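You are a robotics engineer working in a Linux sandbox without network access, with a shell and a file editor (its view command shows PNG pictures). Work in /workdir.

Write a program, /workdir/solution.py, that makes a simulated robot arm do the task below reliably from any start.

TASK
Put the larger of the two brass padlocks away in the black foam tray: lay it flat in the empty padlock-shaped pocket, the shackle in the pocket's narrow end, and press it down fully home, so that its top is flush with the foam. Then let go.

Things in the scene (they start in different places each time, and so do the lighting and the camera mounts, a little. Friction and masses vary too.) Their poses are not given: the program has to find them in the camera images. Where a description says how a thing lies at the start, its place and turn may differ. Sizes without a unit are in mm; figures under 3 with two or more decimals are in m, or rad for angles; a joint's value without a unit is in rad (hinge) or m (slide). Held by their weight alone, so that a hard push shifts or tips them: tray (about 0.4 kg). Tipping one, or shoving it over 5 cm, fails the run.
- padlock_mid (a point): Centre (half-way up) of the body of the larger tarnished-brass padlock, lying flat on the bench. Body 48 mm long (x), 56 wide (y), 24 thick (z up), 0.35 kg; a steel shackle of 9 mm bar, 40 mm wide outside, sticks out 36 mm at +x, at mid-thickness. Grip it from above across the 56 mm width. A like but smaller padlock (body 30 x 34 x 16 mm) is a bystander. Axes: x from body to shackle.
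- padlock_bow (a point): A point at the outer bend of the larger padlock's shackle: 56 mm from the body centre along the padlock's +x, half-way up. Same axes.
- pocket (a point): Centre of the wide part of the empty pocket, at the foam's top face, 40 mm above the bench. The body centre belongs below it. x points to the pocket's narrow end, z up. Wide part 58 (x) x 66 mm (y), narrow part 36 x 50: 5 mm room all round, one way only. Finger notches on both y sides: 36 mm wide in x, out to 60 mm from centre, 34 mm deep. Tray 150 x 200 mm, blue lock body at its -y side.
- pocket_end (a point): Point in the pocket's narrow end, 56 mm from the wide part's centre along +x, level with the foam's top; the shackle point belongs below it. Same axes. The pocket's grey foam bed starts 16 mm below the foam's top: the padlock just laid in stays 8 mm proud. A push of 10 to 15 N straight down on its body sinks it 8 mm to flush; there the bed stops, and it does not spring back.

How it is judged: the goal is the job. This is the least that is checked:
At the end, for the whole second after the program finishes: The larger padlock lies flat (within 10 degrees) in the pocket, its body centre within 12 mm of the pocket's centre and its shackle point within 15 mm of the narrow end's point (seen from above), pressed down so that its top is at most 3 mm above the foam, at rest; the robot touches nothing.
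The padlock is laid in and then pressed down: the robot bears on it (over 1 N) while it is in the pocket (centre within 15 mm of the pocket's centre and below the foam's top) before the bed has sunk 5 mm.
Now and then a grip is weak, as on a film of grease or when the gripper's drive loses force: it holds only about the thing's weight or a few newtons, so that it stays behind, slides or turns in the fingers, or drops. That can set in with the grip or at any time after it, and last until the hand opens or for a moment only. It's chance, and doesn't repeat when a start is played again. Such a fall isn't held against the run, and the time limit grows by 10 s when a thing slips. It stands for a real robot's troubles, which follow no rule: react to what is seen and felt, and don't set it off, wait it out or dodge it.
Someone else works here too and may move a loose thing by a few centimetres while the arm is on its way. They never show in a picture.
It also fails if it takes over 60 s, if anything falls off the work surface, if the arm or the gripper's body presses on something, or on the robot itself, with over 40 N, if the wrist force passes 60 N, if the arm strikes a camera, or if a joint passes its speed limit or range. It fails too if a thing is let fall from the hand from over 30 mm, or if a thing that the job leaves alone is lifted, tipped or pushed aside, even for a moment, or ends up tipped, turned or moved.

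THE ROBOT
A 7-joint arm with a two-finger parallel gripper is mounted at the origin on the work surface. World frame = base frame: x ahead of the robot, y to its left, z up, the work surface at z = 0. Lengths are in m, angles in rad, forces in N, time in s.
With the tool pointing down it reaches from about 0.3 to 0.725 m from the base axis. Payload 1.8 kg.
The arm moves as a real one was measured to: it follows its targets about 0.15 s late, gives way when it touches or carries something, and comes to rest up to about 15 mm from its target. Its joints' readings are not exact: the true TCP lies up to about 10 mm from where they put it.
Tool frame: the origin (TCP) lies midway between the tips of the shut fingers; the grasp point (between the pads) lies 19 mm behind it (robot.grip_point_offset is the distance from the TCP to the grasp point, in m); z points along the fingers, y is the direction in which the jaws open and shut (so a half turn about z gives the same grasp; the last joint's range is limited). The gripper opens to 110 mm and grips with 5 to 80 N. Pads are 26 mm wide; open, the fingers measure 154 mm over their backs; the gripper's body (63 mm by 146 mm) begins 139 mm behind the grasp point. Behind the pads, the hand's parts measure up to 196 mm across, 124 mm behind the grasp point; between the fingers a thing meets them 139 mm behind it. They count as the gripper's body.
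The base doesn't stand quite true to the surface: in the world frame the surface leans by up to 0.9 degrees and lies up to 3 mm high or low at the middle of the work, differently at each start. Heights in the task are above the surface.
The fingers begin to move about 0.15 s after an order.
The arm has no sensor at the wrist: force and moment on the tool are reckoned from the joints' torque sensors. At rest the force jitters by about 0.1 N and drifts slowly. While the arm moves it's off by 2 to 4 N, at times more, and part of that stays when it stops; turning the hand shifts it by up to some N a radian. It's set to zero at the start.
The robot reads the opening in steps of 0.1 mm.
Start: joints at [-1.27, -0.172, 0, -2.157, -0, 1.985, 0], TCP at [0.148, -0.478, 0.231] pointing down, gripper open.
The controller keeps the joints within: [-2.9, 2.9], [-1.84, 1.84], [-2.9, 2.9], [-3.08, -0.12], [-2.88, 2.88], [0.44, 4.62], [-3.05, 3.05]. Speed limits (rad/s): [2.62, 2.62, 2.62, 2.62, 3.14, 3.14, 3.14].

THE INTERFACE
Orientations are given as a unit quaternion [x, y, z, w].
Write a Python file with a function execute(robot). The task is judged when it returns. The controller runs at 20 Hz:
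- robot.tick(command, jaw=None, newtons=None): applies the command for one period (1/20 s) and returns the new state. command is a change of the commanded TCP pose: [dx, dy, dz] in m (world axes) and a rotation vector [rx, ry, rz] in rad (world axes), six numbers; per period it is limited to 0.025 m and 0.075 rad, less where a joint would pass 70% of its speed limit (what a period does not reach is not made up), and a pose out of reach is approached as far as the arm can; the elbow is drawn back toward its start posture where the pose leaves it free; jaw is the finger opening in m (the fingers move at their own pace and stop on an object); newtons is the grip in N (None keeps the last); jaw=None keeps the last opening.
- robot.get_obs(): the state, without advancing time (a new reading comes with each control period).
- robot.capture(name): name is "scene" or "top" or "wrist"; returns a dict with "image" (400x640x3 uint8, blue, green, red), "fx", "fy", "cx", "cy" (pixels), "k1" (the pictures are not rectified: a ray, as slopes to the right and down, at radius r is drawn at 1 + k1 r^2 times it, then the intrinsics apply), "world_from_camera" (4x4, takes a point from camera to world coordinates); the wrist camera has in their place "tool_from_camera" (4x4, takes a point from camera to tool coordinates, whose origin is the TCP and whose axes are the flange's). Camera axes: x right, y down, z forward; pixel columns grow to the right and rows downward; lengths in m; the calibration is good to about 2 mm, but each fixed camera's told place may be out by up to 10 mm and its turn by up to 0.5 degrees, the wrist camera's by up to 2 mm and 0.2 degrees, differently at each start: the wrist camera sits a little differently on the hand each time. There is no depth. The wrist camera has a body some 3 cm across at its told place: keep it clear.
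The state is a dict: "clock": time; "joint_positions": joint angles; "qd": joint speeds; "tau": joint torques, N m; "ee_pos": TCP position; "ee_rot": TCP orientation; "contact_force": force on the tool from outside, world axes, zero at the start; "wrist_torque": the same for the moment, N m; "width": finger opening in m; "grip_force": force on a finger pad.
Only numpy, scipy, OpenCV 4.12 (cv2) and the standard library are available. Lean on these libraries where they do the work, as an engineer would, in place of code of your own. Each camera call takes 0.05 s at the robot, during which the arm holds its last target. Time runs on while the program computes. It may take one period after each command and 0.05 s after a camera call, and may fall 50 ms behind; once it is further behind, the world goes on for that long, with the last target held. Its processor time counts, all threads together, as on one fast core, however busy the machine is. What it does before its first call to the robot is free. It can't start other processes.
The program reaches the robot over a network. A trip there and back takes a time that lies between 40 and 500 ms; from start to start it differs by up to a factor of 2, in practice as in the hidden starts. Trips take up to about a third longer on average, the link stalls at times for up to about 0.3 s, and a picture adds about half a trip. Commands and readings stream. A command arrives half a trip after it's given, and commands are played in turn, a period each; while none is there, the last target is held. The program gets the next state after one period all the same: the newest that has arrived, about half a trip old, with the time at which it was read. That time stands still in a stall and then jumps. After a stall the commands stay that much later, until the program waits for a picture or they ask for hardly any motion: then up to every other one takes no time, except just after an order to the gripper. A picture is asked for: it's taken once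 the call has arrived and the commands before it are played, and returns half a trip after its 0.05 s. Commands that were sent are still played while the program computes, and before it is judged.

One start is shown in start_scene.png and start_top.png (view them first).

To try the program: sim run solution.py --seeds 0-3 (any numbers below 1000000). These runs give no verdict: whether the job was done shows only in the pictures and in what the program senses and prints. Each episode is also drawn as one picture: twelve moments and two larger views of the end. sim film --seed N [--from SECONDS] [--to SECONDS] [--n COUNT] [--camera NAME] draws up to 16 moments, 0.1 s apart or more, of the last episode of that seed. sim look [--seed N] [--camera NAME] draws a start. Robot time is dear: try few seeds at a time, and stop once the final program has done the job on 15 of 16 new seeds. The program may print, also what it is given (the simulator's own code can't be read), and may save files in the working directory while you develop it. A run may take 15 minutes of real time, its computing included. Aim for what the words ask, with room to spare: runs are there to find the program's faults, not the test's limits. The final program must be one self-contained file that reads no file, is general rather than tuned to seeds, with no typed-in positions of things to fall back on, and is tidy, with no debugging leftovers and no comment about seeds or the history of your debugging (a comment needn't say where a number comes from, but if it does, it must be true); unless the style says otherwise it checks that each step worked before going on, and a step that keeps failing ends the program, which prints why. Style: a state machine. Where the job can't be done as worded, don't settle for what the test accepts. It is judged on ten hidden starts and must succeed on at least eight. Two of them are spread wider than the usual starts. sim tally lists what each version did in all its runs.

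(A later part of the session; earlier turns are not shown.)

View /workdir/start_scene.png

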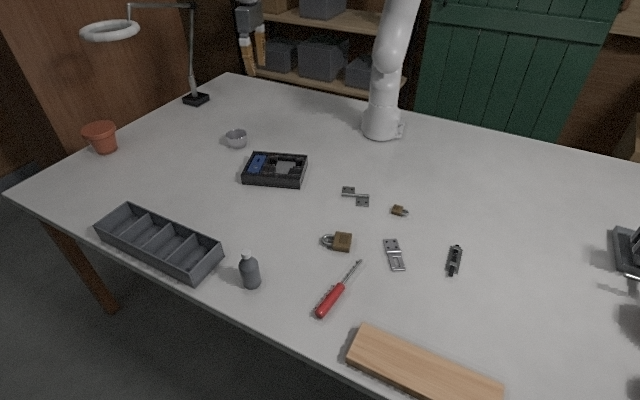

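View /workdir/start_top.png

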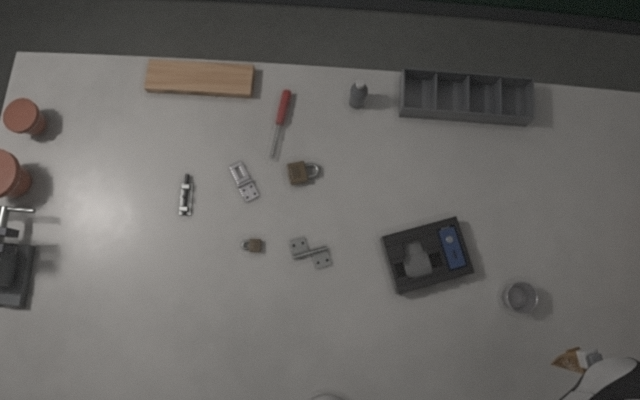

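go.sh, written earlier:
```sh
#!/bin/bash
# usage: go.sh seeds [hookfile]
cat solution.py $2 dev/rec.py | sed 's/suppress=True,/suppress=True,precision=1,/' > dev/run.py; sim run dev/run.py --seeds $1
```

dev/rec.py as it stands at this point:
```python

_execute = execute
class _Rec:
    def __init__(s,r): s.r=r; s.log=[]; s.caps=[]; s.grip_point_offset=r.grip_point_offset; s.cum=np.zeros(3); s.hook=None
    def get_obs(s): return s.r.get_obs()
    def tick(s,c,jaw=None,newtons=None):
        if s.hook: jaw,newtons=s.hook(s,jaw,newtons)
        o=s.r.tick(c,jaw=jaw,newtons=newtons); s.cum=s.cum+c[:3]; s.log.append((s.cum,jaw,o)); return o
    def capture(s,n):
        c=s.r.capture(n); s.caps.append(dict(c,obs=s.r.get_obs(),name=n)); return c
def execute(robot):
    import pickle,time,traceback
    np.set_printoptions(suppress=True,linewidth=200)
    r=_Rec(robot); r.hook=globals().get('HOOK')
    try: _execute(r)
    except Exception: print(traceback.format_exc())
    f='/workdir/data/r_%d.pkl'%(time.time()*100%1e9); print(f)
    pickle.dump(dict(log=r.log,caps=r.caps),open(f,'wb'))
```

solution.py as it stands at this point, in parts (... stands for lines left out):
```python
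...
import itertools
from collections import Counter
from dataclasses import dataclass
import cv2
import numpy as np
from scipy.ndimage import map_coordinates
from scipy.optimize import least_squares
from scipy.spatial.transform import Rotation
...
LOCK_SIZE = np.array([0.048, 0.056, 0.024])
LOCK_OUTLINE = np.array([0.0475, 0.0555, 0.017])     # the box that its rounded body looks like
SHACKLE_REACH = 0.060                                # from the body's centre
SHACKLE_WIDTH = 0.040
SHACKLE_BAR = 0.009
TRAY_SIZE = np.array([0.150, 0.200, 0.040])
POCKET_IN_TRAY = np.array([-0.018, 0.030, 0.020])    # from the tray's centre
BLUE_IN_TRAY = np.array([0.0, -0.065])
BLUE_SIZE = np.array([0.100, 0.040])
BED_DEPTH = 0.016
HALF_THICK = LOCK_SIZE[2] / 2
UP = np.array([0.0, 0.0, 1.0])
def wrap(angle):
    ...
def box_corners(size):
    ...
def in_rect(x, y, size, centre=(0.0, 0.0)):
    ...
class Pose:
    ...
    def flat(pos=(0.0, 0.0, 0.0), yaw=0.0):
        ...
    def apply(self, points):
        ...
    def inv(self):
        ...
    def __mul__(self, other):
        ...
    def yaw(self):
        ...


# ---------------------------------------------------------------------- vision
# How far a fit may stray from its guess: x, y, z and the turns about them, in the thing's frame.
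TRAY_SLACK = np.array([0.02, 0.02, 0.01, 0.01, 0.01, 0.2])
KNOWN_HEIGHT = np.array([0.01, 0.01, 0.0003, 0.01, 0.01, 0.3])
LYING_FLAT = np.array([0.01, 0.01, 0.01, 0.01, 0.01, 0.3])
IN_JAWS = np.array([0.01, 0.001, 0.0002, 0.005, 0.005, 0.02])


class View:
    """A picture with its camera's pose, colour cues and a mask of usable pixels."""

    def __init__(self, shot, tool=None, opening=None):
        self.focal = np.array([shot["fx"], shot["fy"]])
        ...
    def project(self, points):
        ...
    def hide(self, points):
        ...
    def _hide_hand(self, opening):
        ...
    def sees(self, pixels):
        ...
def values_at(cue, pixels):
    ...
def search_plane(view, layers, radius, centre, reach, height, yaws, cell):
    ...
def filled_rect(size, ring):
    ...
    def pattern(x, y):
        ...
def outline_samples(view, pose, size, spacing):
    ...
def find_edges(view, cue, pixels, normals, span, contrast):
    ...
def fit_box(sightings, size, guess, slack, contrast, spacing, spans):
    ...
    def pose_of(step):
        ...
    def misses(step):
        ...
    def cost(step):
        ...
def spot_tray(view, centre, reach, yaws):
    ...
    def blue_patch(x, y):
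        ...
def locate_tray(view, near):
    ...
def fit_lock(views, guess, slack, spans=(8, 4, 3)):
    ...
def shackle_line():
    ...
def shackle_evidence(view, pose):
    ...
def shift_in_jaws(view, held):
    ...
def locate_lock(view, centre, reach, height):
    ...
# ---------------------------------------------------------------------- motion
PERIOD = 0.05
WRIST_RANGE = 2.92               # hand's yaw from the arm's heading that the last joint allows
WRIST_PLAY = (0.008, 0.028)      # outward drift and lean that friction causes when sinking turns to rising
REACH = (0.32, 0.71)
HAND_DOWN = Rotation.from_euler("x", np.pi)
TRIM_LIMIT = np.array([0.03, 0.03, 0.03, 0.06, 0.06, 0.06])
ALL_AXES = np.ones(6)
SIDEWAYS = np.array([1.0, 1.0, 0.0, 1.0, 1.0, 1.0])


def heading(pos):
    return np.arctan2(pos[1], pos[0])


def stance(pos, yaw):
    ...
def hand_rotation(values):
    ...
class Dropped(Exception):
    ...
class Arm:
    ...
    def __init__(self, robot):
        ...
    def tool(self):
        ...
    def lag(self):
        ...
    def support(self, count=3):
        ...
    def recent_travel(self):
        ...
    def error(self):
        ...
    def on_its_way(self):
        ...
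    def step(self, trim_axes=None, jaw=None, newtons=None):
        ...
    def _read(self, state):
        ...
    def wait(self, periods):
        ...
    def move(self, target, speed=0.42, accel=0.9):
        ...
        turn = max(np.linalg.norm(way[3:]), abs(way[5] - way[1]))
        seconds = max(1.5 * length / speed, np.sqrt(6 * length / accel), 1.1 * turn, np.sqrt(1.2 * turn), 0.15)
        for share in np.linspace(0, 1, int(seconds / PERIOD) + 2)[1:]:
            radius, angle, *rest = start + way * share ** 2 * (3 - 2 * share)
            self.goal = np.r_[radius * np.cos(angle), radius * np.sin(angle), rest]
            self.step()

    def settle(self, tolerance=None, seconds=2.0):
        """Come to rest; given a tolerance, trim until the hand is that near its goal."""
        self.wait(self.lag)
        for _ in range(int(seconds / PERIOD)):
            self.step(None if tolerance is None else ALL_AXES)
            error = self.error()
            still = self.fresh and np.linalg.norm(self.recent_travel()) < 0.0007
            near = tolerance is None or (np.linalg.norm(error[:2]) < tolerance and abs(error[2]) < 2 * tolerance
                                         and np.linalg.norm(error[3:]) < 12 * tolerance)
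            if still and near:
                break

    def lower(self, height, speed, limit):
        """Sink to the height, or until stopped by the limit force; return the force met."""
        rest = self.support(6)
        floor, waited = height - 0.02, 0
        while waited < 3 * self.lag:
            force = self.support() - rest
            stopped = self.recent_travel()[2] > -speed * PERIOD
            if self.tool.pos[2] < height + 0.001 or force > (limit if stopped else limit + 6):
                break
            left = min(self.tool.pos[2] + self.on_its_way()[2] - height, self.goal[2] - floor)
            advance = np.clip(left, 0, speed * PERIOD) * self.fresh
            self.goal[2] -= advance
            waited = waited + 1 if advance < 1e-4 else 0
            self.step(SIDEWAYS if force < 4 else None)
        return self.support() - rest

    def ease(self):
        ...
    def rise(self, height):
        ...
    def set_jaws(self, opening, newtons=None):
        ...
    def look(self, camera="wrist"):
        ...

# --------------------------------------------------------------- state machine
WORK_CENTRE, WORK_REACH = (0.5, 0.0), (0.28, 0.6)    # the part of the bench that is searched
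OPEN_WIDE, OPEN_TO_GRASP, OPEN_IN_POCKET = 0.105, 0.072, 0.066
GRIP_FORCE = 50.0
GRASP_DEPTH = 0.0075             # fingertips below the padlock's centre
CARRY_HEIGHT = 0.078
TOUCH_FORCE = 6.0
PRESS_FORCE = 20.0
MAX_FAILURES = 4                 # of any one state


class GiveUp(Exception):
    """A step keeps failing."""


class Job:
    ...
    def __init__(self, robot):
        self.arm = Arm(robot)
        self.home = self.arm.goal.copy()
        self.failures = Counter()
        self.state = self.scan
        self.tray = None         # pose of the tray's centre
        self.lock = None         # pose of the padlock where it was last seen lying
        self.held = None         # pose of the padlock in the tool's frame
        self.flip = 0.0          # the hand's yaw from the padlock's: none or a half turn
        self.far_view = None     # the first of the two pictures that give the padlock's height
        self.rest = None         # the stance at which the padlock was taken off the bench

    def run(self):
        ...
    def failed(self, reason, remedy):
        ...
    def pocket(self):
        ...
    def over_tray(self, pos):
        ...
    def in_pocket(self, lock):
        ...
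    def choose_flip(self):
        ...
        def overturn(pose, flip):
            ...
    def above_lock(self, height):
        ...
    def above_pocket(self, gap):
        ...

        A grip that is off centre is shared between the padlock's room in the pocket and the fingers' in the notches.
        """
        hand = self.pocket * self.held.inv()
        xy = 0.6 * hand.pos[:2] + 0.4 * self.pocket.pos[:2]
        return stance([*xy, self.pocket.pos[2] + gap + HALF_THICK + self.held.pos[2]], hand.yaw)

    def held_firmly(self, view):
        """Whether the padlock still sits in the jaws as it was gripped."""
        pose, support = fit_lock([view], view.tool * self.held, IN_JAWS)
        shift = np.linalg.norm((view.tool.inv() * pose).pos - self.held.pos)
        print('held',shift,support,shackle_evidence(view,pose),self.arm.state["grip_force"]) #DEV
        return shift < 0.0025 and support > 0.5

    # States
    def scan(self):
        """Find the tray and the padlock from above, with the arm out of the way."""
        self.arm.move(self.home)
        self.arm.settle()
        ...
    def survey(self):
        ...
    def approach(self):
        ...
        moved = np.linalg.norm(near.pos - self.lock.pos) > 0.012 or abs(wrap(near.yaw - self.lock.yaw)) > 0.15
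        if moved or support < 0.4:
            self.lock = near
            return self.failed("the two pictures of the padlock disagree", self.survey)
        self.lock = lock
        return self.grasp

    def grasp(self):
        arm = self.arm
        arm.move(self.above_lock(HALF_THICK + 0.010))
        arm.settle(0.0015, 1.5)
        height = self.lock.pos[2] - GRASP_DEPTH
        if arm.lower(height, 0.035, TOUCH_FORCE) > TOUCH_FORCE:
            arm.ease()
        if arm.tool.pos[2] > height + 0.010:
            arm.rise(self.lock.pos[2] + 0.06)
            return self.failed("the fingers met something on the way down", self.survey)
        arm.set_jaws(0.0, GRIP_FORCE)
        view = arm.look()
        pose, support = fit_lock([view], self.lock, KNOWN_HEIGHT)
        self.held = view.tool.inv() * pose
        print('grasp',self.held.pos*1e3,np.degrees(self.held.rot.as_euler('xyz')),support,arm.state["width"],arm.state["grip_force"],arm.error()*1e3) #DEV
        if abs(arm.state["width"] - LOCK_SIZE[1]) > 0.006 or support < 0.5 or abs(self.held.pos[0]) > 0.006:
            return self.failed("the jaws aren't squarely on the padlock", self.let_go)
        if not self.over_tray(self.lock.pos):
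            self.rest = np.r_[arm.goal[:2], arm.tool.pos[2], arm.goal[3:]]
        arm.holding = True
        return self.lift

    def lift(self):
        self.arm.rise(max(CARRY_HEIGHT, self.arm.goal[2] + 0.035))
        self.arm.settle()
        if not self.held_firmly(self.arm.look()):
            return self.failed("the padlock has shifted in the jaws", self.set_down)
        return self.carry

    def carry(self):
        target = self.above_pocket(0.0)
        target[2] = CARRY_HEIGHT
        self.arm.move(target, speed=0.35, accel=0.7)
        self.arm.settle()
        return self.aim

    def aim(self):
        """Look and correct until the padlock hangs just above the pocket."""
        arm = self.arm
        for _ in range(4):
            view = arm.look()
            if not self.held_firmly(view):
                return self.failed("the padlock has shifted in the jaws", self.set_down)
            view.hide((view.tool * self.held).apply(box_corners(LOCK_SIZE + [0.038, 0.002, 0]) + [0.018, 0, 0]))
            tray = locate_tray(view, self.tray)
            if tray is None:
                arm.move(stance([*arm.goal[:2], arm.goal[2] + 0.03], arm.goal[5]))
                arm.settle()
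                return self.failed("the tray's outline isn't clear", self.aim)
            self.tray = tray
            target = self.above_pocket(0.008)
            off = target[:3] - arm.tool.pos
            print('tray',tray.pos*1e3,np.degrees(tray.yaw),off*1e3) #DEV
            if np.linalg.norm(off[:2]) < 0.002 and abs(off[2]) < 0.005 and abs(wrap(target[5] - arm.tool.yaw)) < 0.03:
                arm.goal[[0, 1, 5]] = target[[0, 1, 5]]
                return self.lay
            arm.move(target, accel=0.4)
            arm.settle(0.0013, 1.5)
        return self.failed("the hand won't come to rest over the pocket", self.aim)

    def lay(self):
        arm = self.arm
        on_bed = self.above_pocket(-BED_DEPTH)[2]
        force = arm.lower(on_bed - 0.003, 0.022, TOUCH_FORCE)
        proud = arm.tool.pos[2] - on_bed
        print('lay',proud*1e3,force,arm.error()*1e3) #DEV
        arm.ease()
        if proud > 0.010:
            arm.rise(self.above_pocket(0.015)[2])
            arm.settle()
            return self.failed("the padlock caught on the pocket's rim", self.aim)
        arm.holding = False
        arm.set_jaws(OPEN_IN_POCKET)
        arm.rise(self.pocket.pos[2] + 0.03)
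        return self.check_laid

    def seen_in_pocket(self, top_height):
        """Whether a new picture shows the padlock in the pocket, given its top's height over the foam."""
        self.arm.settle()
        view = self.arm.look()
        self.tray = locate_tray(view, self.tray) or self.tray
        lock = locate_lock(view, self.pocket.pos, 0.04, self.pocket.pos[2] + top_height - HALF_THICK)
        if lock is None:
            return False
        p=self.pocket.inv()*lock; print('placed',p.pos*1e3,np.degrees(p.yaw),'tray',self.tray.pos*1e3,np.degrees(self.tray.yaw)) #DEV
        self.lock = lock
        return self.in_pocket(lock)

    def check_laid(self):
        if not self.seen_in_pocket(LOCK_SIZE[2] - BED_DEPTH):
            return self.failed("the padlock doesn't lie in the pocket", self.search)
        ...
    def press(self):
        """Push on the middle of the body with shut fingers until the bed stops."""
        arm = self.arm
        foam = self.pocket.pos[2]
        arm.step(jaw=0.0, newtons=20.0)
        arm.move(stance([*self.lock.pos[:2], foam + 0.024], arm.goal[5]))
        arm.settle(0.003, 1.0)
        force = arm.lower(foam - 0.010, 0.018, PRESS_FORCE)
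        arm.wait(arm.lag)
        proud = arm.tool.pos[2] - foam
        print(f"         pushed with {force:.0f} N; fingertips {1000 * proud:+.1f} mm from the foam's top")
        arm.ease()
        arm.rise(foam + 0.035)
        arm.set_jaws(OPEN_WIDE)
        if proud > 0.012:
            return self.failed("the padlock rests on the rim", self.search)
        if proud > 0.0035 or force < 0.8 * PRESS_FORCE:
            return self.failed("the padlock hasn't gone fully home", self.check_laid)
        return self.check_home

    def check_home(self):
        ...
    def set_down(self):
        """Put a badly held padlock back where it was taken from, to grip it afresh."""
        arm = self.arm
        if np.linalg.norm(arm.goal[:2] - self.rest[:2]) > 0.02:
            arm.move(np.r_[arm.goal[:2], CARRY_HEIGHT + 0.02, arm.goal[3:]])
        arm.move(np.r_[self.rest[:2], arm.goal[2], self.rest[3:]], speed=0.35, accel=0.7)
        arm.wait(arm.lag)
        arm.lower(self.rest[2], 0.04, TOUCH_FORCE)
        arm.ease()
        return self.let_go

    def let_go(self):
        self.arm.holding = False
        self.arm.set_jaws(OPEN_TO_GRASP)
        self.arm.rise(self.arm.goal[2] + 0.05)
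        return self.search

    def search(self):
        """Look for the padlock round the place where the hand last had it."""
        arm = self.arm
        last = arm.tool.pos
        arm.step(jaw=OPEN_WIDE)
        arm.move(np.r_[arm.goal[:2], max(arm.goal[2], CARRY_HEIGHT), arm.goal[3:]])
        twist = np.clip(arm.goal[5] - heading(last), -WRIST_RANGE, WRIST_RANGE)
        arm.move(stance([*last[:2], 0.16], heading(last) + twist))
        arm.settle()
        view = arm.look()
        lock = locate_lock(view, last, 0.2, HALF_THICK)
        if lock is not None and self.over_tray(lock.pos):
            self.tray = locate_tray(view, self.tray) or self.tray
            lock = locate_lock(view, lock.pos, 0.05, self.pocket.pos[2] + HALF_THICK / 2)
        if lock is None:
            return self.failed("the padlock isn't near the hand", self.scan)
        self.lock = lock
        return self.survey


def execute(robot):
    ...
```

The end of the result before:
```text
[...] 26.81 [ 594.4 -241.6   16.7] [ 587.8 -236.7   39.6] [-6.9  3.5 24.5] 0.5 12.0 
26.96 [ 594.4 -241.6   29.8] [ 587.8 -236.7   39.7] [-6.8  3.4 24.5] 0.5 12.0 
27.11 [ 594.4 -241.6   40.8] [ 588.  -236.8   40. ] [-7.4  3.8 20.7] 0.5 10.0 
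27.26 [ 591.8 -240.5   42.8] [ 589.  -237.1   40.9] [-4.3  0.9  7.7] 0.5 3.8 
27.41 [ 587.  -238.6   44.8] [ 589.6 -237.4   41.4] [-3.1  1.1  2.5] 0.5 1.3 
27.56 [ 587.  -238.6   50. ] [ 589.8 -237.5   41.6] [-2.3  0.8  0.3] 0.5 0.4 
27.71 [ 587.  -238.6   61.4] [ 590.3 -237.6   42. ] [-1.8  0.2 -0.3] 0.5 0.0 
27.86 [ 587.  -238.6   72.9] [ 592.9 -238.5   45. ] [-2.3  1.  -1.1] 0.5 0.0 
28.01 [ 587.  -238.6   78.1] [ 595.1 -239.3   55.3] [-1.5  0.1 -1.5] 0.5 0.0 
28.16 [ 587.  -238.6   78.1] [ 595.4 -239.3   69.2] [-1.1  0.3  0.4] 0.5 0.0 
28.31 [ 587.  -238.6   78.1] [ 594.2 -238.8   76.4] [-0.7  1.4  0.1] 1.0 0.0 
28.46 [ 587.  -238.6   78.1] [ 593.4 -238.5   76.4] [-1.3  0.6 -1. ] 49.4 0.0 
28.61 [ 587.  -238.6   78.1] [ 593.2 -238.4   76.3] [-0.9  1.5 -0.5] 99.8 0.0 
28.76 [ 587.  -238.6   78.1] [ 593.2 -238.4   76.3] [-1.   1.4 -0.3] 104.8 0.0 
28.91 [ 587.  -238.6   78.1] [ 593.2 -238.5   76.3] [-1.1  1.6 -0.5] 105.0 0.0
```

```bash
cd /workdir; cat > dev/t7.py <<'E'
import sys,pickle,glob,numpy as np,cv2
from scipy.spatial.transform import Rotation as R
np.set_printoptions(precision=1,suppress=True,linewidth=200)
A=[0,0,0,.0825,-.0825,0,.088];D=[.333,0,.316,0,.384,0,0];AL=np.radians([0,-90,90,90,-90,90,90])
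def fk(q):
    p=np.zeros(3);M=np.eye(3);ps=[];zs=[]
    for a,d,al,t in zip(A,D,AL,q):
        p=p+M@[a,0,0]; M=M@R.from_euler('XZ',[al,t]).as_matrix(); p=p+M[:,2]*d; ps.append(p); zs.append(M[:,2])
    return np.array(ps),np.array(zs),M
for f in sorted(glob.glob('data/p1*')):
    d=pickle.load(open(f,'rb')); L=d['log']; o=L[0][2]; ps,zs,M=fk(o['joint_positions']); print(M.T@(o['ee_pos']-ps[-1])*1e3)
    rows=[]
    for i in range(6,len(L)):
        p,qq,_=L[i-6]; o=L[i][2]; ps,zs,M=fk(o['joint_positions'])
        J=np.vstack([np.cross(zs,o['ee_pos']-ps).T,zs.T])
        e=np.r_[p-o['ee_pos'],(R.from_quat(qq)*R.from_quat(o['ee_rot']).inv()).as_rotvec()]
        eq=np.linalg.solve(np.delete(J,2,1),e)
        if i%10==0 and np.linalg.norm(L[i][0]-L[i-8][0])<0.003: print('%.1f'%o['clock'],eq*1e3,o['qd']*1e3,o['joint_positions'][[2,4]]*1e3)
E
python3 dev/t7.py
```

```text
[ -0.   -0.  348.3]
2.7 [ -2.4  10.4  11.3  -2.    7.  -19.6] [ 61.1  13.6 -87.8   2.3  -0.5  -1.4 -32.7] [274.6  86.9]
3.2 [  1.4  12.8  11.2 -13.5   8.   -5.7] [ 81.9   4.7 -81.1   0.9 -19.9   1.7   1. ] [230.3  84.3]
4.5 [  4.1 -17.    1.7 -21.4  -0.3  35.1] [ 60.2 -43.9 -66.4  52.3  -8.1   0.1   1. ] [182.3  49.1]
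5.0 [  3.6  -6.   -1.5 -22.   -0.2  35.3] [ 49.1   1.7 -50.3  -1.6  -6.6  -0.4   4.3] [154.9  45.3]
6.3 [  4.7  -8.6   2.  -24.3  -5.1  35. ] [ 35.8 -18.4 -31.2  15.7  -1.1  -0.5  -0.2] [129.1   8. ]
7.0 [  2.6  -6.7   1.5 -21.2  -5.1  32.7] [ 8.4  1.  -6.6  0.8 -0.8  0.5 -1.1] [103.7   8. ]
7.5 [  2.7  -1.9   6.9 -20.7  -6.8  33.3] [ 28.4  -0.2 -22.4   3.8  -1.8  -0.3   0.8] [95.  8.]
8.0 [  2.8  -1.7   6.8 -19.1  -6.9  32.3] [ 26.2  -0.8 -27.3  -0.7   2.1   1.2   1.4] [82.8  8. ]
8.5 [  2.9   2.3  11.  -18.1  -8.2  32.4] [ 24.9   0.6 -18.4  12.4  -0.5  -1.4  -1.8] [71.6  8. ]
9.0 [  2.8   3.3  10.9 -16.8  -8.6  31.7] [ 16.9  -0.6 -20.5   1.6  -1.9  -0.3  -0.1] [62.1  8. ]
9.5 [  3.1   6.3  14.5 -16.   -9.6  31.8] [ 15.1   1.4 -13.3   9.5  -1.8  -0.5  -1. ] [54.4  8. ]
10.0 [  2.8   8.4  15.2 -15.2 -10.3  31.7] [ 14.3  -1.1 -11.8   0.2  -0.9  -0.4  -1.3] [47.9  8. ]
10.5 [  2.5   6.4  12.5 -14.3  -9.7  30.5] [  8.3  -0.6 -10.5   1.   -0.2  -0.4   1. ] [42.2  8. ]
11.0 [  2.6   3.2   8.4 -13.4  -8.6  29.2] [ 9.3  1.1 -7.9  0.   1.  -1.1  1.3] [37.4  8. ]
11.5 [  2.5   2.2   7.  -12.8  -8.3  28.6] [ 6.7  0.2 -6.3 -0.1  0.1  2.2  0.9] [33.7  8. ]
12.0 [  2.5  -1.9   1.5 -12.1  -6.9  27.2] [ 7.2  1.  -6.3 -0.2 -2.9  0.9  1.4] [29.9  8. ]
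12.5 [  2.5  -2.2   1.2 -11.8  -6.8  26.9] [ 3.7 -1.8 -5.1  1.  -1.8  1.  -0.8] [27.4  8. ]
13.0 [  2.4  -7.   -5.2 -11.3  -5.2  25.5] [ 5.6  0.  -4.2 -0.5 -0.5  2.8 -0.6] [25.1  8. ]
13.5 [  2.2  -7.   -5.2 -11.1  -5.2  25.4] [ 4.   1.7 -1.3 -0.3  0.7 -0.9 -0.7] [23.5  8. ]
14.0 [  2.3  -9.4  -7.2 -10.9  -4.4  30.5] [-0.6  0.8 -2.8  2.7  0.3 -0.5 -0.8] [23.2  8. ]
14.5 [  2.7  -9.4  -7.2 -10.9  -4.4  30.4] [ 2.2  0.3 -2.2 -0.1  0.4  0.3  0.7] [22.6  8. ]
15.0 [  2.  -11.7  -9.2 -10.8  -3.7  30.9] [-0.  -0.4 -1.3  1.4 -2.2 -1.5  0.6] [22.5  8. ]
15.5 [  2.6 -11.7  -9.2 -10.7  -3.6  30.9] [ 0.5  1.   1.9  3.  -0.   0.9 -2.1] [22.   8.1]
16.0 [  2.6  -9.4  -6.1 -10.1  -4.5  25.1] [ 2.6  0.6  1.6 -1.1 -1.5  1.3  0.9] [16.5  8. ]
16.5 [  2.5  -9.4  -6.1 -10.1  -4.4  25.1] [ 0.6 -2.1  0.7 -0.9 -2.  -1.8 -0.1] [16.6  8. ]
17.0 [ 1.8 -7.  -2.9 -9.6 -5.2 19.3] [-1.9  0.8 -6.8 -0.   0.8  1.7 -0.4] [12.  8.]
20.5 [ -2.5  13.5  13.9 -17.3   3.1  28.5] [ 100.8   20.2 -120.    10.7  -23.8   -0.5    9.8] [381.4  67.7]
21.0 [  0.7  14.4  13.5 -17.3   3.5  30.1] [ 109.8    5.8 -109.6   -1.1  -16.2    1.7   10.6] [321.1  59.1]
22.3 [  1.9 -16.1   1.1 -18.2   1.8  32.8] [ 80.2 -36.3 -73.3  46.8   1.5   2.3   1. ] [230.1  13.5]
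22.8 [  0.6  -6.6  -2.2 -17.7   1.9  31.4] [ 65.    1.7 -63.6  -1.1  -1.7  -1.8   1.3] [194.6  13.5]
23.6 [ -1.3  -6.6  -2.  -12.3   1.6   4. ] [  60.7   -0.1  -39.7    1.   -42.3   -1.6 -167.3] [165.5   8.6]
24.1 [ -0.4  -6.5  -1.9 -10.3   1.4 -39.9] [   37.6     0.7   -40.6    -0.3    -2.2     0.3 -1154. ] [142.4   6.9]
24.6 [  0.5  -6.6  -1.8  -9.8   1.4 -47.4] [   30.8     0.5   -33.     -1.4    -0.3     1.2 -1164.7] [124.1   6.8]
25.1 [  0.2  -6.6  -1.9  -9.5   1.5 -31.2] [  33.1   -1.4  -32.3   -1.2   -1.6   -1.1 -330.5] [108.4   6.9]
25.6 [ -0.6  -6.7  -2.   -9.    1.6 -10.5] [ 25.7   0.4 -28.1   1.7  -0.8  -1.4  -2.8] [93.4  6.9]
26.3 [ -0.7  -6.8  -2.   -8.7   1.7 -10.4] [ 3.8  1.1 -3.  -0.6 -0.8 -0.1  1.5] [78.   6.9]
26.8 [  0.3  -6.7  -2.   -8.6   1.6 -29. ] [  12.5    0.1  -13.7    1.2   -0.6    0.9 -974.6] [70.9  6.9]
27.3 [  1.1  -6.6  -1.9  -8.5   1.5 -47.3] [    9.3    -0.2   -10.2    -0.6    -0.1     0.6 -1175.8] [65.   6.9]
27.8 [  0.2  -6.7  -1.9  -8.3   1.5 -26.3] [  16.4   -0.3  -12.3   -1.8   -1.2    0.4 -160.1] [59.5  6.9]
28.3 [ -0.4  -6.7  -2.   -8.1   1.6 -10.6] [ 12.7   0.  -13.9  -1.5  -0.3   0.4   0.2] [52.6  6.9]
29.1 [ -0.5  -6.7  -2.   -8.    1.6 -10.6] [ 4.8 -0.3 -3.8 -2.1  0.  -2.   2.4] [46.2  6.9]
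29.6 [ -0.5  -6.7  -2.   -7.8   1.6 -10.6] [ 9.5 -0.3 -8.1  2.9  2.   2.1 -0.5] [41.7  6.9]
30.1 [ -0.5  -6.7  -2.   -7.8   1.6 -10.7] [ 5.   1.1 -8.9  0.5  0.1 -0.3 -1.1] [37.6  6.9]
[  0.   -0.  348.3]
2.8 [  1.4  10.2  11.7  -4.3   5.7 -12.1] [ 73.8   0.5 -65.   -0.2   0.   -0.8   0.1] [205.1  39.9]
4.5 [  3.5  -6.3  -2.4 -23.6   0.8  33.9] [ 43.5   3.4 -42.3  -0.9   1.4  -0.7   1.3] [145.4  25.3]
6.0 [  0.1  -7.2   7.5 -25.7  -5.9  33.7] [ -1.4  66.7 -48.5  69.6  -6.3  -0.4  -1.4] [112.6  -1.1]
6.5 [  2.9  -6.4   1.8 -23.4  -5.9  32.1] [ 29.7  -1.1 -33.4   0.9  -1.9   0.9  -1.3] [103.3  -1.2]
7.3 [  3.2  -4.7   4.4 -19.9  -6.6  30.3] [ 27.6   0.9 -22.8   3.    1.7  -1.1   0.4] [87.9 -1.2]
7.8 [  3.1  -2.    6.9 -17.3  -7.8  29.4] [ 21.9  -0.4 -24.3  -0.    1.   -0.4  -0.1] [75.7 -1.3]
8.3 [  2.9  -1.1   7.8 -14.9  -8.2  28. ] [ 20.4  -1.4 -19.    7.1  -1.2   0.5  -0.7] [65.4 -1.2]
8.8 [  3.    2.6  11.1 -13.1  -9.8  28.1] [ 14.1  -1.  -16.1   0.7  -2.   -0.6  -1.4] [57.1 -1.2]
9.3 [  2.9   2.8  11.4 -11.4  -9.9  27. ] [ 14.7   2.3 -12.7   0.5   0.4  -1.4  -0.5] [50.1 -1.2]
9.8 [  2.9   7.3  15.3 -10.3 -11.7  27.7] [11.  -2.1 -9.4  0.1  0.1  1.2 -0.3] [44.5 -1.2]
10.3 [  2.9   7.3  15.3  -9.  -11.7  26.8] [ 9.3 -0.9 -9.   0.8  0.5  0.1 -1. ] [39.6 -1.2]
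10.8 [ 2.9  2.5  8.7 -7.6 -9.8 24.3] [ 7.3 -0.4 -5.6  0.3  1.   1.   0.7] [35.  -1.3]
11.3 [ 2.7  2.5  8.7 -6.8 -9.8 23.7] [ 7.2  0.4 -6.1 -2.   1.6 -0.7  2.9] [31.7 -1.2]
11.8 [ 2.7 -2.3  2.  -5.8 -7.9 21.4] [ 3.8  0.2 -2.7 -0.6  1.1  1.5 -0.1] [28.5 -1.2]
12.3 [ 2.5 -2.3  2.  -5.3 -7.9 21. ] [ 6.2 -0.6 -3.5 -1.  -2.1 -1.2 -0.2] [26.4 -1.2]
12.8 [ 2.6 -7.  -4.7 -4.5 -6.  18.9] [ 0.8  0.2 -0.8  2.6  0.4 -0.5 -0.7] [23.9 -1.2]
13.3 [ 2.3 -7.1 -4.7 -4.3 -6.  18.7] [ 1.2  0.4 -1.1 -1.   2.2  0.   1.2] [22.8 -1.2]
13.8 [  2.2 -10.8  -9.   -4.   -4.5  23.2] [ 7.4 -1.8 -1.2 -5.6  1.1 -2.4 -0. ] [22.4 -1.2]
14.3 [  2.5 -10.7  -8.8  -3.9  -4.4  23.1] [-0.1  0.8  1.4 -1.3  0.3  1.1  2.3] [21.8 -1.2]
14.8 [  2.6 -14.2 -12.1  -3.7  -3.1  27.5] [13.2 -0.9  0.3 -5.6 -1.  -0.4  0. ] [21.7 -1.3]
15.3 [  2.7 -14.4 -12.1  -3.6  -3.   27.6] [ 1.3 -1.1  1.1  0.6  1.8  0.1 -1. ] [21.1 -1.3]
15.8 [  2.1 -11.5  -8.1  -2.9  -4.2  23.4] [ -1.3  -2.3 -20.2   0.2   0.7  -0.6   2.3] [17.8 -1.2]
16.3 [  2.6 -10.8  -7.   -2.6  -4.5  22.2] [-0.1 -1.6 -1.   2.1 -1.2 -0.2  0.5] [16.3 -1.2]
16.8 [ 1.6 -8.6 -3.9 -2.2 -5.4 19.1] [  1.2   1.5 -17.5   0.6   0.5  -0.6  -1.3] [14.5 -1.3]
17.3 [ 2.  -7.1 -1.8 -1.6 -6.  16.9] [ 1.2 -1.6  0.5  0.5 -1.4  0.2  0.5] [12.2 -1.3]
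19.8 [  4.7  13.2  29.4 -21.4 -41.8  31.5] [ 48.3   0.2 -47.1   1.6  -1.2  -0.4   0.1] [161.2 -21.9]
21.6 [  1.6  -5.5  -3.2 -16.2   2.1  27.5] [ 32.3   3.2 -33.1  -0.3   2.4  -0.1  -2.4] [ 93.5 -21.9]
22.3 [ 1.4 -5.9 -3.2 -9.1  2.1 22.7] [ 1.6 -1.8 -1.9 -0.8 -0.5  0.5  2. ] [ 76.1 -21.9]
22.8 [  0.1  -5.7  -2.8  -9.2   1.8 -33. ] [  -1.9    0.4    2.4   -0.5    1.8    1.3 -809.3] [ 75.8 -21.9]
23.3 [  0.2  -4.7  -2.4 -13.5   1.2 -58.1] [ -111.9    -1.    113.5     0.4   -39.4    -1.  -1238.8] [107.1 -30.5]
23.8 [  0.5  -3.   -2.2 -15.7   0.4 -57. ] [ -44.2   -0.1   43.7    1.4  -17.    -0.7 -866.5] [149.9 -46. ]
24.3 [  0.5  -3.1  -2.5 -15.3   0.8 -11.9] [ -0.2   0.6  -0.    0.6   1.3   2.5 -42.2] [154.1 -47.9]
24.8 [  1.3  -3.4  -2.7 -12.5   1.   -6.5] [ 44.3  -0.9 -48.7  -1.7   0.1   0.   -4.7] [147.1 -47.9]
25.6 [  0.7  -4.2  -2.8  -4.4   1.4 -12.8] [  -0.7    0.7   -0.2   -0.5    0.7   -0.1 -399.1] [127.8 -48. ]
26.1 [  0.2  -4.   -2.7  -5.6   1.2 -57. ] [  -46.1    -0.3    54.8    -2.4    -0.1     0.2 -1214.7] [130.3 -47.9]
26.6 [  0.3  -2.3  -2.2 -12.6   0.3 -58.6] [ -28.    -0.5   33.6    1.2  -19.9   -1.4 -811.3] [165.3 -55.3]
27.1 [ -0.   -2.4  -2.5 -11.8   0.6 -11.7] [ -0.8   2.3   1.6   0.5   1.2   0.1 -23.5] [166.9 -56.8]
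27.9 [  0.1  -3.8  -2.8  -0.3   1.2 -12.9] [ 19.3  -1.  -22.1  -1.1  -0.9   0.5  -3.7] [139.3 -56.8]
28.4 [  0.1  -4.2  -2.9   4.2   1.5 -14.5] [ 43.    2.1 -40.   -2.5  -1.   -1.   -2.4] [128.1 -56.8]
28.9 [ -0.2  -5.   -3.   12.4   1.8 -17.9] [ 34.3   0.  -36.3  -1.1   4.   -0.2  -5.7] [108.3 -56.8]
```

```bash
cd /workdir; python3 - <<'E'
s=open('solution.py').read()
def rep(a,b):
    global s
    assert s.count(a)==1,(s.count(a),a); s=s.replace(a,b)
def between(a,b,new):
    global s
    i=s.index(a); j=s.index(b,i); s=s[:i]+new+s[j:]
rep("IN_JAWS = np.array([0.01, 0.001, 0.0002, 0.005, 0.005, 0.02])\n","")
between("    def lower(self","    def ease(",'''    def centre(self, tolerance, seconds=1.5):
        """Trim sideways until the hand is that near its goal, seen from above."""
        for _ in range(int(seconds / PERIOD)):
            if np.linalg.norm(self.error()[:2]) < tolerance and abs(self.error()[5]) < 0.02:
                break
            self.step(SIDEWAYS)

    def lower(self, height, speed, limit=TOUCH_FORCE, gate=None):
        """Sink to the height, or until stopped by the limit force; return the force met.

        The hand goes below the gate's height only once it is well centred.
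        """
        rest = self.support(6)
        floor, waited = height - 0.02, 0
        while waited < 3 * self.lag:
            force = self.support() - rest
            stopped = self.recent_travel()[2] > -speed * PERIOD
            if self.tool.pos[2] < height + 0.0015 or force > (limit if stopped else limit + 6):
                break
            bound_for = self.tool.pos[2] + self.on_its_way()[2]
            if gate is not None and bound_for < gate:
                self.centre(0.002)
                gate = None
            advance = np.clip(min(bound_for - height, self.goal[2] - floor), 0, speed * PERIOD) * self.fresh
            self.goal[2] -= advance
            waited = waited + 1 if advance < 1e-4 else 0
            self.step(SIDEWAYS if force < 4 else None)
        c,n=self.goal[:2]/np.hypot(*self.goal[:2]); t=self.trim; e=self.error(); print('  low r %.2f trim rad %.1f tan %.1f lean %.1f roll %.1f | err'%(np.hypot(*self.goal[:2]),1e3*(t[0]*c+t[1]*n),1e3*(t[1]*c-t[0]*n),1e3*(t[4]*c-t[3]*n),1e3*(t[3]*c+t[4]*n)),e*1e3,'f %.1f'%force) #DEV
        return self.support() - rest

''')
between("    def settle(self","    def centre(",'''    def settle(self):
        """Wait for the hand to come to rest."""
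        self.wait(self.lag)
        for _ in range(30):
            self.step()
            if self.fresh and np.linalg.norm(self.recent_travel()) < 0.0008:
                break

''')
rep("ALL_AXES = np.ones(6)\n","TOUCH_FORCE = 6.0\n")
rep("TOUCH_FORCE = 6.0\nPRESS","PRESS")
between("    def held_firmly","    # States",'''    def held_firmly(self, view):
        """Whether the padlock still sits in the jaws as it was gripped."""
        shift, strength = shift_in_jaws(view, self.held)
        print('held',shift*1e3,round(strength,2),self.arm.state["grip_force"]) #DEV
        return strength > MATCH_STRENGTH and abs(shift[0]) < 0.0045

''')
rep("MAX_FAILURES =","MATCH_STRENGTH = 0.66            # least edge match of a padlock that lies flat in the jaws\nMAX_FAILURES =")
between("    def grasp(self)","    def seen_in_pocket",'''    def grasp(self):
        arm = self.arm
        arm.move(self.above_lock(0.038))
        height = self.lock.pos[2] - GRASP_DEPTH
        if arm.lower(height, 0.04, gate=self.lock.pos[2] + HALF_THICK + 0.006) > TOUCH_FORCE:
            arm.ease()
        if arm.tool.pos[2] > height + 0.010:
            arm.rise(self.lock.pos[2] + 0.06)
            return self.failed("the fingers met something on the way down", self.survey)
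        arm.set_jaws(0.0, GRIP_FORCE)
        view = arm.look()
        along, _, depth = (view.tool.inv() * self.lock).pos
        self.held = Pose(np.array([along, 0.0, depth]), HAND_DOWN * Rotation.from_euler("z", self.flip))
        shift, strength = shift_in_jaws(view, self.held)
        self.held = self.held * Pose.flat(shift)
        print('grasp',self.held.pos*1e3,shift*1e3,round(strength,2),arm.state["width"],arm.state["grip_force"]) #DEV
        if abs(arm.state["width"] - LOCK_SIZE[1]) > 0.006 or strength < 0.6 or abs(self.held.pos[0]) > 0.007:
            return self.failed("the jaws aren't squarely on the padlock", self.let_go)
        if not self.over_tray(self.lock.pos):
            self.rest = np.r_[arm.goal[:2], arm.tool.pos[2], arm.goal[3:]]
        arm.holding = True
        return self.lift

    def lift(self):
        self.arm.rise(max(CARRY_HEIGHT, self.arm.goal[2] + 0.035))
        if not self.held_firmly(self.arm.look()):
            return self.failed("the padlock has shifted in the jaws", self.set_down)
        return self.carry

    def carry(self):
        target = self.above_pocket(0.0)
        target[2] = CARRY_HEIGHT
        self.arm.move(target, speed=0.35, accel=0.7)
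        self.arm.settle()
        return self.aim

    def sees_tray(self, view):
        """Update the tray's pose from a picture taken with the padlock in hand."""
        view.hide((view.tool * self.held).apply(box_corners(LOCK_SIZE + [0.038, 0.002, 0]) + [0.018, 0, 0]))
        tray = locate_tray(view, self.tray)
        self.tray = tray or self.tray
        print('tray',self.tray.pos*1e3,np.degrees(self.tray.yaw),(self.above_pocket(0.007)[:3]-view.tool.pos)*1e3) #DEV
        return tray is not None

    def lined_up(self, tolerance):
        target, tool = self.above_pocket(0.0), self.arm.tool
        return np.linalg.norm(target[:2] - tool.pos[:2]) < tolerance and abs(wrap(target[5] - tool.yaw)) < 0.04

    def aim(self):
        """Look and correct until the padlock hangs just above the pocket."""
        arm = self.arm
        for _ in range(4):
            view = arm.look()
            if not self.held_firmly(view):
                return self.failed("the padlock has shifted in the jaws", self.set_down)
            if not self.sees_tray(view):
                arm.move(stance(arm.goal[:3] + 0.02 * UP, arm.goal[5]))
                arm.settle()
                return self.failed("the tray's outline isn't clear", self.aim)
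            target = self.above_pocket(0.007)
            if self.lined_up(0.0025) and arm.tool.pos[2] < target[2] + 0.005:
                arm.goal[[0, 1, 5]] = target[[0, 1, 5]]
                return self.lay
            arm.move(np.r_[target[:2], arm.goal[2], target[3:]])
            arm.lower(target[2], 0.025)
            arm.centre(0.0012)
        return self.failed("the hand won't come to rest over the pocket", self.aim)

    def lay(self):
        arm = self.arm
        on_bed = self.above_pocket(-BED_DEPTH)[2]
        arm.lower(on_bed - 0.002, 0.025)
        proud = arm.tool.pos[2] - on_bed
        print('lay',proud*1e3) #DEV
        arm.ease()
        # Stopped early though lined up, it hangs askew but within the pocket, and will settle when let go.
        if proud > 0.010 and not (self.sees_tray(arm.look()) and self.lined_up(0.003)):
            arm.rise(self.above_pocket(0.025)[2])
            arm.settle()
            return self.failed("the padlock caught on the pocket's rim", self.aim)
        arm.holding = False
        arm.set_jaws(OPEN_IN_POCKET)
        arm.rise(self.pocket.pos[2] + 0.028)
        return self.check_laid

''')
between("        arm.move(stance([*self.lock.pos[:2], foam","        arm.wait(arm.lag)\n        proud",'''        arm.move(stance([*self.lock.pos[:2], foam + 0.026], arm.goal[5]))
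        force = arm.lower(foam - 0.010, 0.025, PRESS_FORCE)
''')
rep("        arm.set_jaws(OPEN_WIDE)\n","        arm.step(jaw=OPEN_WIDE)\n        arm.wait(4)\n")
rep("arm.lower(self.rest[2], 0.04, TOUCH_FORCE)\n        arm.ease()\n","arm.lower(self.rest[2], 0.05)\n        arm.ease()\n")
rep('''        self.arm.rise(self.arm.goal[2] + 0.05)
        return self.search''','''        self.lock = Pose.flat(self.lock.pos, self.lock.yaw) if self.held is None else self.lock
        self.arm.rise(self.arm.goal[2] + 0.04)
        return self.survey''')
rep("        self.lock = Pose.flat(self.lock.pos, self.lock.yaw) if self.held is None else self.lock\n","")
rep("self.rest = None         # the stance at which the padlock was taken off the bench","self.rest = None         # the padlock's pose and the hand's stance when it was taken off the bench")
rep("self.rest = np.r_[arm.goal[:2], arm.tool.pos[2], arm.goal[3:]]","self.rest = self.lock")
rep("# the padlock's pose and the hand's stance when it was taken off the bench","# pose of the padlock where it last lay on the bench")
between("        if np.linalg.norm(arm.goal[:2] - self.rest","        arm.ease()\n        return self.let_go",'''        self.lock = self.rest
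        target = self.above_lock(-GRASP_DEPTH)
        if np.linalg.norm(arm.goal[:2] - target[:2]) > 0.02:
            arm.move(np.r_[arm.goal[:2], CARRY_HEIGHT + 0.02, arm.goal[3:]])
        arm.move(np.r_[target[:2], arm.goal[2], target[3:]], speed=0.35, accel=0.7)
        arm.lower(target[2], 0.05)
''')
open('solution.py','w').write(s)
r=open('dev/rec.py').read()
r=r.replace("    except Exception: print(traceback.format_exc())\n    f=","    except Exception: print(traceback.format_exc())\n    finally: _save(r)\ndef _save(r):\n    import pickle,time\n    f=")
r=r.replace("s.log.append((s.cum,jaw,o)); return o","s.log.append((s.cum,jaw,o))\n        if o['clock']>58 and not hasattr(s,'sv'): s.sv=1; _save(s)\n        return o")
open('dev/rec.py','w').write(r)
E
dev/go.sh 9-12
```

```text
seed 9: stopped at 60.00 s: out of time (60.0 s, 0.12 s of it while the program computed)
  peaks (forces smoothed over 0.04 s; joint_speed as a share of its limit): {'wrist_N': 5.39, 'joint_speed': 0.41}; upsets: ['padlock was moved 22 mm at 5.0 s']
  printed:
      0.0 s  scan
      0.9 s  survey
    lock [505.4 382.1  11.9] -66.87401463889279 -68.85037981662046 0.0
      6.9 s  approach
    lock [504.2 382.4  11.7] [504.8 382.1  12.4] -67.0095842977516 0.8344370860927153
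      8.8 s  grasp
      low r 0.63 trim rad 7.2 tan 2.4 lean -21.6 roll 12.1 | err [ 1.7  1.3  0.4 -1.7  1.2 -0. ] f 1.3
    grasp [-1.6  0.5 -6.8] [-1.5 -0.5  0. ] 0.74 0.053694000000000006 49.99229057289085
     11.4 s  lift
    held [-0.5  0.   0. ] 0.96 49.99214623054286
     12.9 s  carry
     16.3 s  aim
    held [0.5 0.5 0. ] 0.74 49.99218650261355
    tray [ 504.2 -274.    24.3] 13.068188695018804 [ -1.4 -18.9 -15.3]
      low r 0.54 trim rad 6.4 tan 0.4 lean -25.3 roll 1.7 | err [ 0.4 -2.3  1.6 -8.6  5.7  5.2] f 0.5
    held [-0.5  1.   0. ] 0.62 49.99213770673123
             the padlock has shifted in the jaws
     19.2 s  set_down
      low r 0.63 trim rad 7.4 tan 2.4 lean -27.5 roll 8.8 | err [-0.7  0.3  3.7  1.8 -0.4 11.6] f 0.0
     25.2 s  let_go
     26.8 s  survey
    lock [506.8 383.4  12.3] -67.5525885375776 -67.0095842977516 0.0
     28.5 s  approach
    lock [505.4 383.5  12.2] [506.  383.1  13.2] -67.05938898583078 0.8223684210526315
     30.2 s  grasp
      low r 0.63 trim rad 5.9 tan 4.2 lean -23.3 roll 21.4 | err [ 0.2 -0.6  0.3  0.2  0.2 -0.8] f 0.1
    grasp [-0.5  0.5 -7.1] [-1.5 -0.5  0. ] 0.73 0.053694000000000006 49.970692819050555
     32.8 s  lift
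    held [ 0.  -0.5  0. ] 0.96 50.04015111308405
     34.2 s  carry
     37.9 s  aim
    held [-7.5  3.5  0. ] 0.68 50.0396355566464
             the padlock has shifted in the jaws
     38.3 s  set_down
      low r 0.63 trim rad 7.5 tan -2.6 lean -27.9 roll -12.8 | err [-1.3  0.9  3.8  5.1  0.2  2.9] f -0.2
     44.1 s  let_go
     45.7 s  survey
    lock [509.7 382.6  13.1] -67.37340647038766 -67.05938898583078 0.0
     47.3 s  approach
    lock [508.4 382.4  13.1] [508.8 382.4  13.2] -67.39987253471328 0.8289473684210527
     49.0 s  grasp
      low r 0.64 trim rad 5.9 tan 4.6 lean -23.3 roll 24.4 | err [-0.1 -0.2  0.   0.6 -0.1 -0.5] f 0.2
    grasp [-1.2  0.5 -7.8] [-1.5 -0.5  0. ] 0.73 0.053694000000000006 49.987895004560414
     51.8 s  lift
    held [0. 0. 0.] 0.94 49.990966180539544
     53.2 s  carry
     56.7 s  aim
    held [-7.   2.5  0. ] 0.7 49.99085870091221
             the padlock has shifted in the jaws
     57.1 s  set_down
    /workdir/data/r_921791412.pkl
    /workdir/data/r_921791683.pkl
seed 10: ran (29.15 s, 0.23 s of it while the program computed)
  peaks (forces smoothed over 0.04 s; joint_speed as a share of its limit): {'wrist_N': 22.56, 'joint_speed': 0.24}
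  printed:
      0.0 s  scan
      0.8 s  survey
    lock [502.8 344.8  12.1] 147.87604818177974 147.5862223776367 0.0
      6.1 s  approach
    lock [502.7 345.8  12.2] [503.  345.2  11. ] 147.98689767531482 0.831081081081081
      7.8 s  grasp
      low r 0.61 trim rad 6.7 tan 1.4 lean -24.2 roll 7.7 | err [-0.3 -0.3 -1.7 -0.5 -0.5  3.5] f 6.0
    grasp [-0.1 -2.  -4.6] [-0.5  2.   0. ] 0.79 0.053808 50.066598622979654
     11.0 s  lift
    held [1. 0. 0.] 0.93 49.99226159603495
     12.4 s  carry
     16.4 s  aim
    held [ 0. -1.  0.] 0.8 49.99225993275104
    tray [ 540.3 -336.2   21.6] -15.600287153459085 [  2.9 -16.9 -14.2]
      low r 0.61 trim rad 8.4 tan -2.6 lean -14.5 roll -11.9 | err [ 0.8 -1.3  1.7 -5.  -5.3 -3.9] f -0.9
    held [-0.5  2.   0. ] 0.79 49.99226720410661
    tray [ 540.1 -336.8   20.9] -15.61338543904223 [ 0.  -0.2 -0.4]
     18.9 s  lay
      low r 0.61 trim rad 6.1 tan -1.8 lean -23.5 roll -9.9 | err [-0.8  0.7  2.7  0.1 -1.4  0.2] f 2.0
    lay -0.6715799475925655
     21.9 s  check_laid
    placed [ 1.5 -1.  -4.2] 0.33123399283522 tray [ 540.  -336.5   20.8] -15.684366156806197
     22.7 s  press
      low r 0.61 trim rad 4.0 tan -2.3 lean -6.5 roll -11.3 | err [  3.4  -1.9 -23.9  -6.6 -11.4   1. ] f 20.5
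             pushed with 20 N; fingertips +0.3 mm from the foam's top
     27.0 s  check_home
    placed [  1.8  -1.3 -12. ] 0.6507958974792886 tray [ 540.9 -337.2   20.7] -15.978012789758418
    The padlock lies flush in its pocket.
    /workdir/data/r_921788181.pkl
seed 11: ran (48.23 s, 0.17 s of it while the program computed)
  peaks (forces smoothed over 0.04 s; joint_speed as a share of its limit): {'wrist_N': 24.55, 'joint_speed': 0.31}
  printed:
      0.0 s  scan
      0.8 s  survey
    lock [563.9 165.3  11.9] 135.87784563436352 137.12777115167415 0.0
      5.9 s  approach
    lock [562.8 168.9  11.5] [565.2 165.3   1.2] 135.5097407445534 0.8181818181818182
      7.5 s  grasp
      low r 0.59 trim rad 6.7 tan 1.5 lean -25.5 roll 2.4 | err [ 0.1 -0.2 -5.  -0.8  0.2  1.2] f 8.3
    grasp [ 0.1 -1.  -1.7] [0. 1. 0.] 0.76 0.053808 50.480344572642935
     10.3 s  lift
    held [1.5 0.  0. ] 0.8 49.985754460103635
     11.7 s  carry
     15.2 s  aim
    held [ 0.5 -1.5  0. ] 0.79 49.985860858323576
    tray [ 406.5 -255.4   19.9] -21.160111046979107 [ 11.8 -16.3 -15.6]
      low r 0.46 trim rad 9.1 tan -2.7 lean -17.7 roll -8.3 | err [ 0.1 -0.9  2.9 -1.8 -0.   5. ] f 0.8
    held [ 6.  -0.5  0. ] 0.78 49.98581753381586
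             the padlock has shifted in the jaws
     17.1 s  set_down
      low r 0.59 trim rad 8.4 tan -0.1 lean -29.9 roll -1.6 | err [-1.   1.2  0.2  4.7  3.3 -8.7] f 10.0
     23.0 s  let_go
     24.5 s  survey
    lock [563.9 164.5   1.5] 136.60345691037625 135.5097407445534 0.0
     26.1 s  approach
    lock [566.2 164.4   1.6] [564.7 165.5   5.7] 136.70277714772303 0.7548387096774194
     27.7 s  grasp
      low r 0.59 trim rad 8.0 tan 1.2 lean -22.3 roll 1.3 | err [ 0.3  0.2 -2.4 -0.   1.8 -0.2] f 3.2
    grasp [ 1.  -1.  -6.1] [1. 1. 0.] 0.79 0.053808 50.21748710963038
     30.8 s  lift
    held [ 0.5 -2.   0. ] 0.95 49.971554998373904
     32.2 s  carry
     35.6 s  aim
    held [-1.  -1.5  0. ] 0.81 49.97120719468512
    tray [ 406.3 -255.8   19. ] -21.243604113302126 [ -4.5  -6.2 -20.9]
      low r 0.46 trim rad 6.9 tan -2.4 lean -25.2 roll -13.1 | err [ 1.3 -1.1  1.3  0.8  4.   1.4] f 1.6
    held [-1.5 -2.   0. ] 0.8 49.97118809731546
    tray [ 407.4 -254.9   19.4] -21.089262344604503 [1.3 1.1 0.3]
     38.2 s  lay
      low r 0.46 trim rad 8.9 tan 1.0 lean -20.0 roll 3.0 | err [ 0.2  2.3  2.1  6.7 -6.5  0. ] f -0.1
    lay -1.1609682420818632
     41.2 s  check_laid
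    placed [ 0.3 -4.5 -4. ] 0.18473695101401216 tray [ 406.7 -254.9   18.8] -21.181250356666588
     42.0 s  press
      low r 0.46 trim rad 4.2 tan 2.6 lean -16.0 roll 12.1 | err [  0.9  -0.1 -22.2   0.3   0.1   1. ] f 21.7
             pushed with 22 N; fingertips +0.5 mm from the foam's top
     46.1 s  check_home
    placed [  2.3  -1.5 -11.9] -0.3656921359435944 tray [ 407.5 -255.3   18.8] -21.38253526513695
    The padlock lies flush in its pocket.
    /workdir/data/r_921790144.pkl
seed 12: ran (28.72 s, 0.23 s of it while the program computed)
  peaks (forces smoothed over 0.04 s; joint_speed as a share of its limit): {'wrist_N': 23.91, 'joint_speed': 0.29}
  printed:
      0.0 s  scan
      0.9 s  survey
    lock [686.  134.9  12.1] 101.6892291525941 104.0086567778682 0.0
      5.7 s  approach
    lock [685.8 134.8  12.3] [685.9 135.1  13.3] 101.37056845699925 0.847682119205298
      7.5 s  grasp
      low r 0.70 trim rad 5.9 tan 0.9 lean -22.5 roll 2.8 | err [-0.2 -0.1  0.6  0.8 -0.1  8.5] f 0.1
    grasp [ 0.4 -2.5 -6.7] [0.5 2.5 0. ] 0.81 0.05301 50.004650970986404
     10.9 s  lift
    held [ 1.  -1.5  0. ] 0.93 49.96840437395804
     12.3 s  carry
     15.2 s  aim
    held [ 0.5 -2.   0. ] 0.91 49.96786684992912
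    tray [ 453.5 -242.4   26.4] -14.288468955638121 [  7.3 -21.5 -13.9]
      low r 0.49 trim rad 9.2 tan -2.3 lean -18.6 roll -12.4 | err [ 0.5 -2.5  3.6 -6.4  1.7  1.7] f 1.4
    held [ 0.  -0.5  0. ] 0.68 49.967866806600796
    tray [ 454.6 -240.9   26.1] -14.250555022194709 [-0.3  0.6 -1.9]
     17.5 s  lay
      low r 0.49 trim rad 7.5 tan -1.9 lean -23.7 roll -9.8 | err [-1.3  1.5  2.4  1.4 -5.6 -0.1] f 2.0
    lay -0.7200699083766693
     20.6 s  check_laid
    placed [ 2.1 -0.9 -4.1] 0.24171118733063168 tray [ 453.3 -242.3   25.7] -14.384408901903287
     21.5 s  press
      low r 0.49 trim rad 5.5 tan -2.8 lean -15.8 roll -14.2 | err [  3.2  -1.3 -22.7  -2.5  -8.1   1.1] f 20.6
             pushed with 21 N; fingertips -4.0 mm from the foam's top
     26.4 s  check_home
    placed [  2.9  -1.2 -12. ] -0.8632609183786718 tray [ 455.1 -243.3   25.5] -14.906531519556898
    The padlock lies flush in its pocket.
    /workdir/data/r_921787622.pkl
seed 9 drawn, picture: /workdir/pics/film_14_9.png
seed 10 drawn, picture: /workdir/pics/film_14_10.png
seed 11 drawn, picture: /workdir/pics/film_14_11.png
seed 12 drawn, picture: /workdir/pics/film_14_12.png
4 run
```

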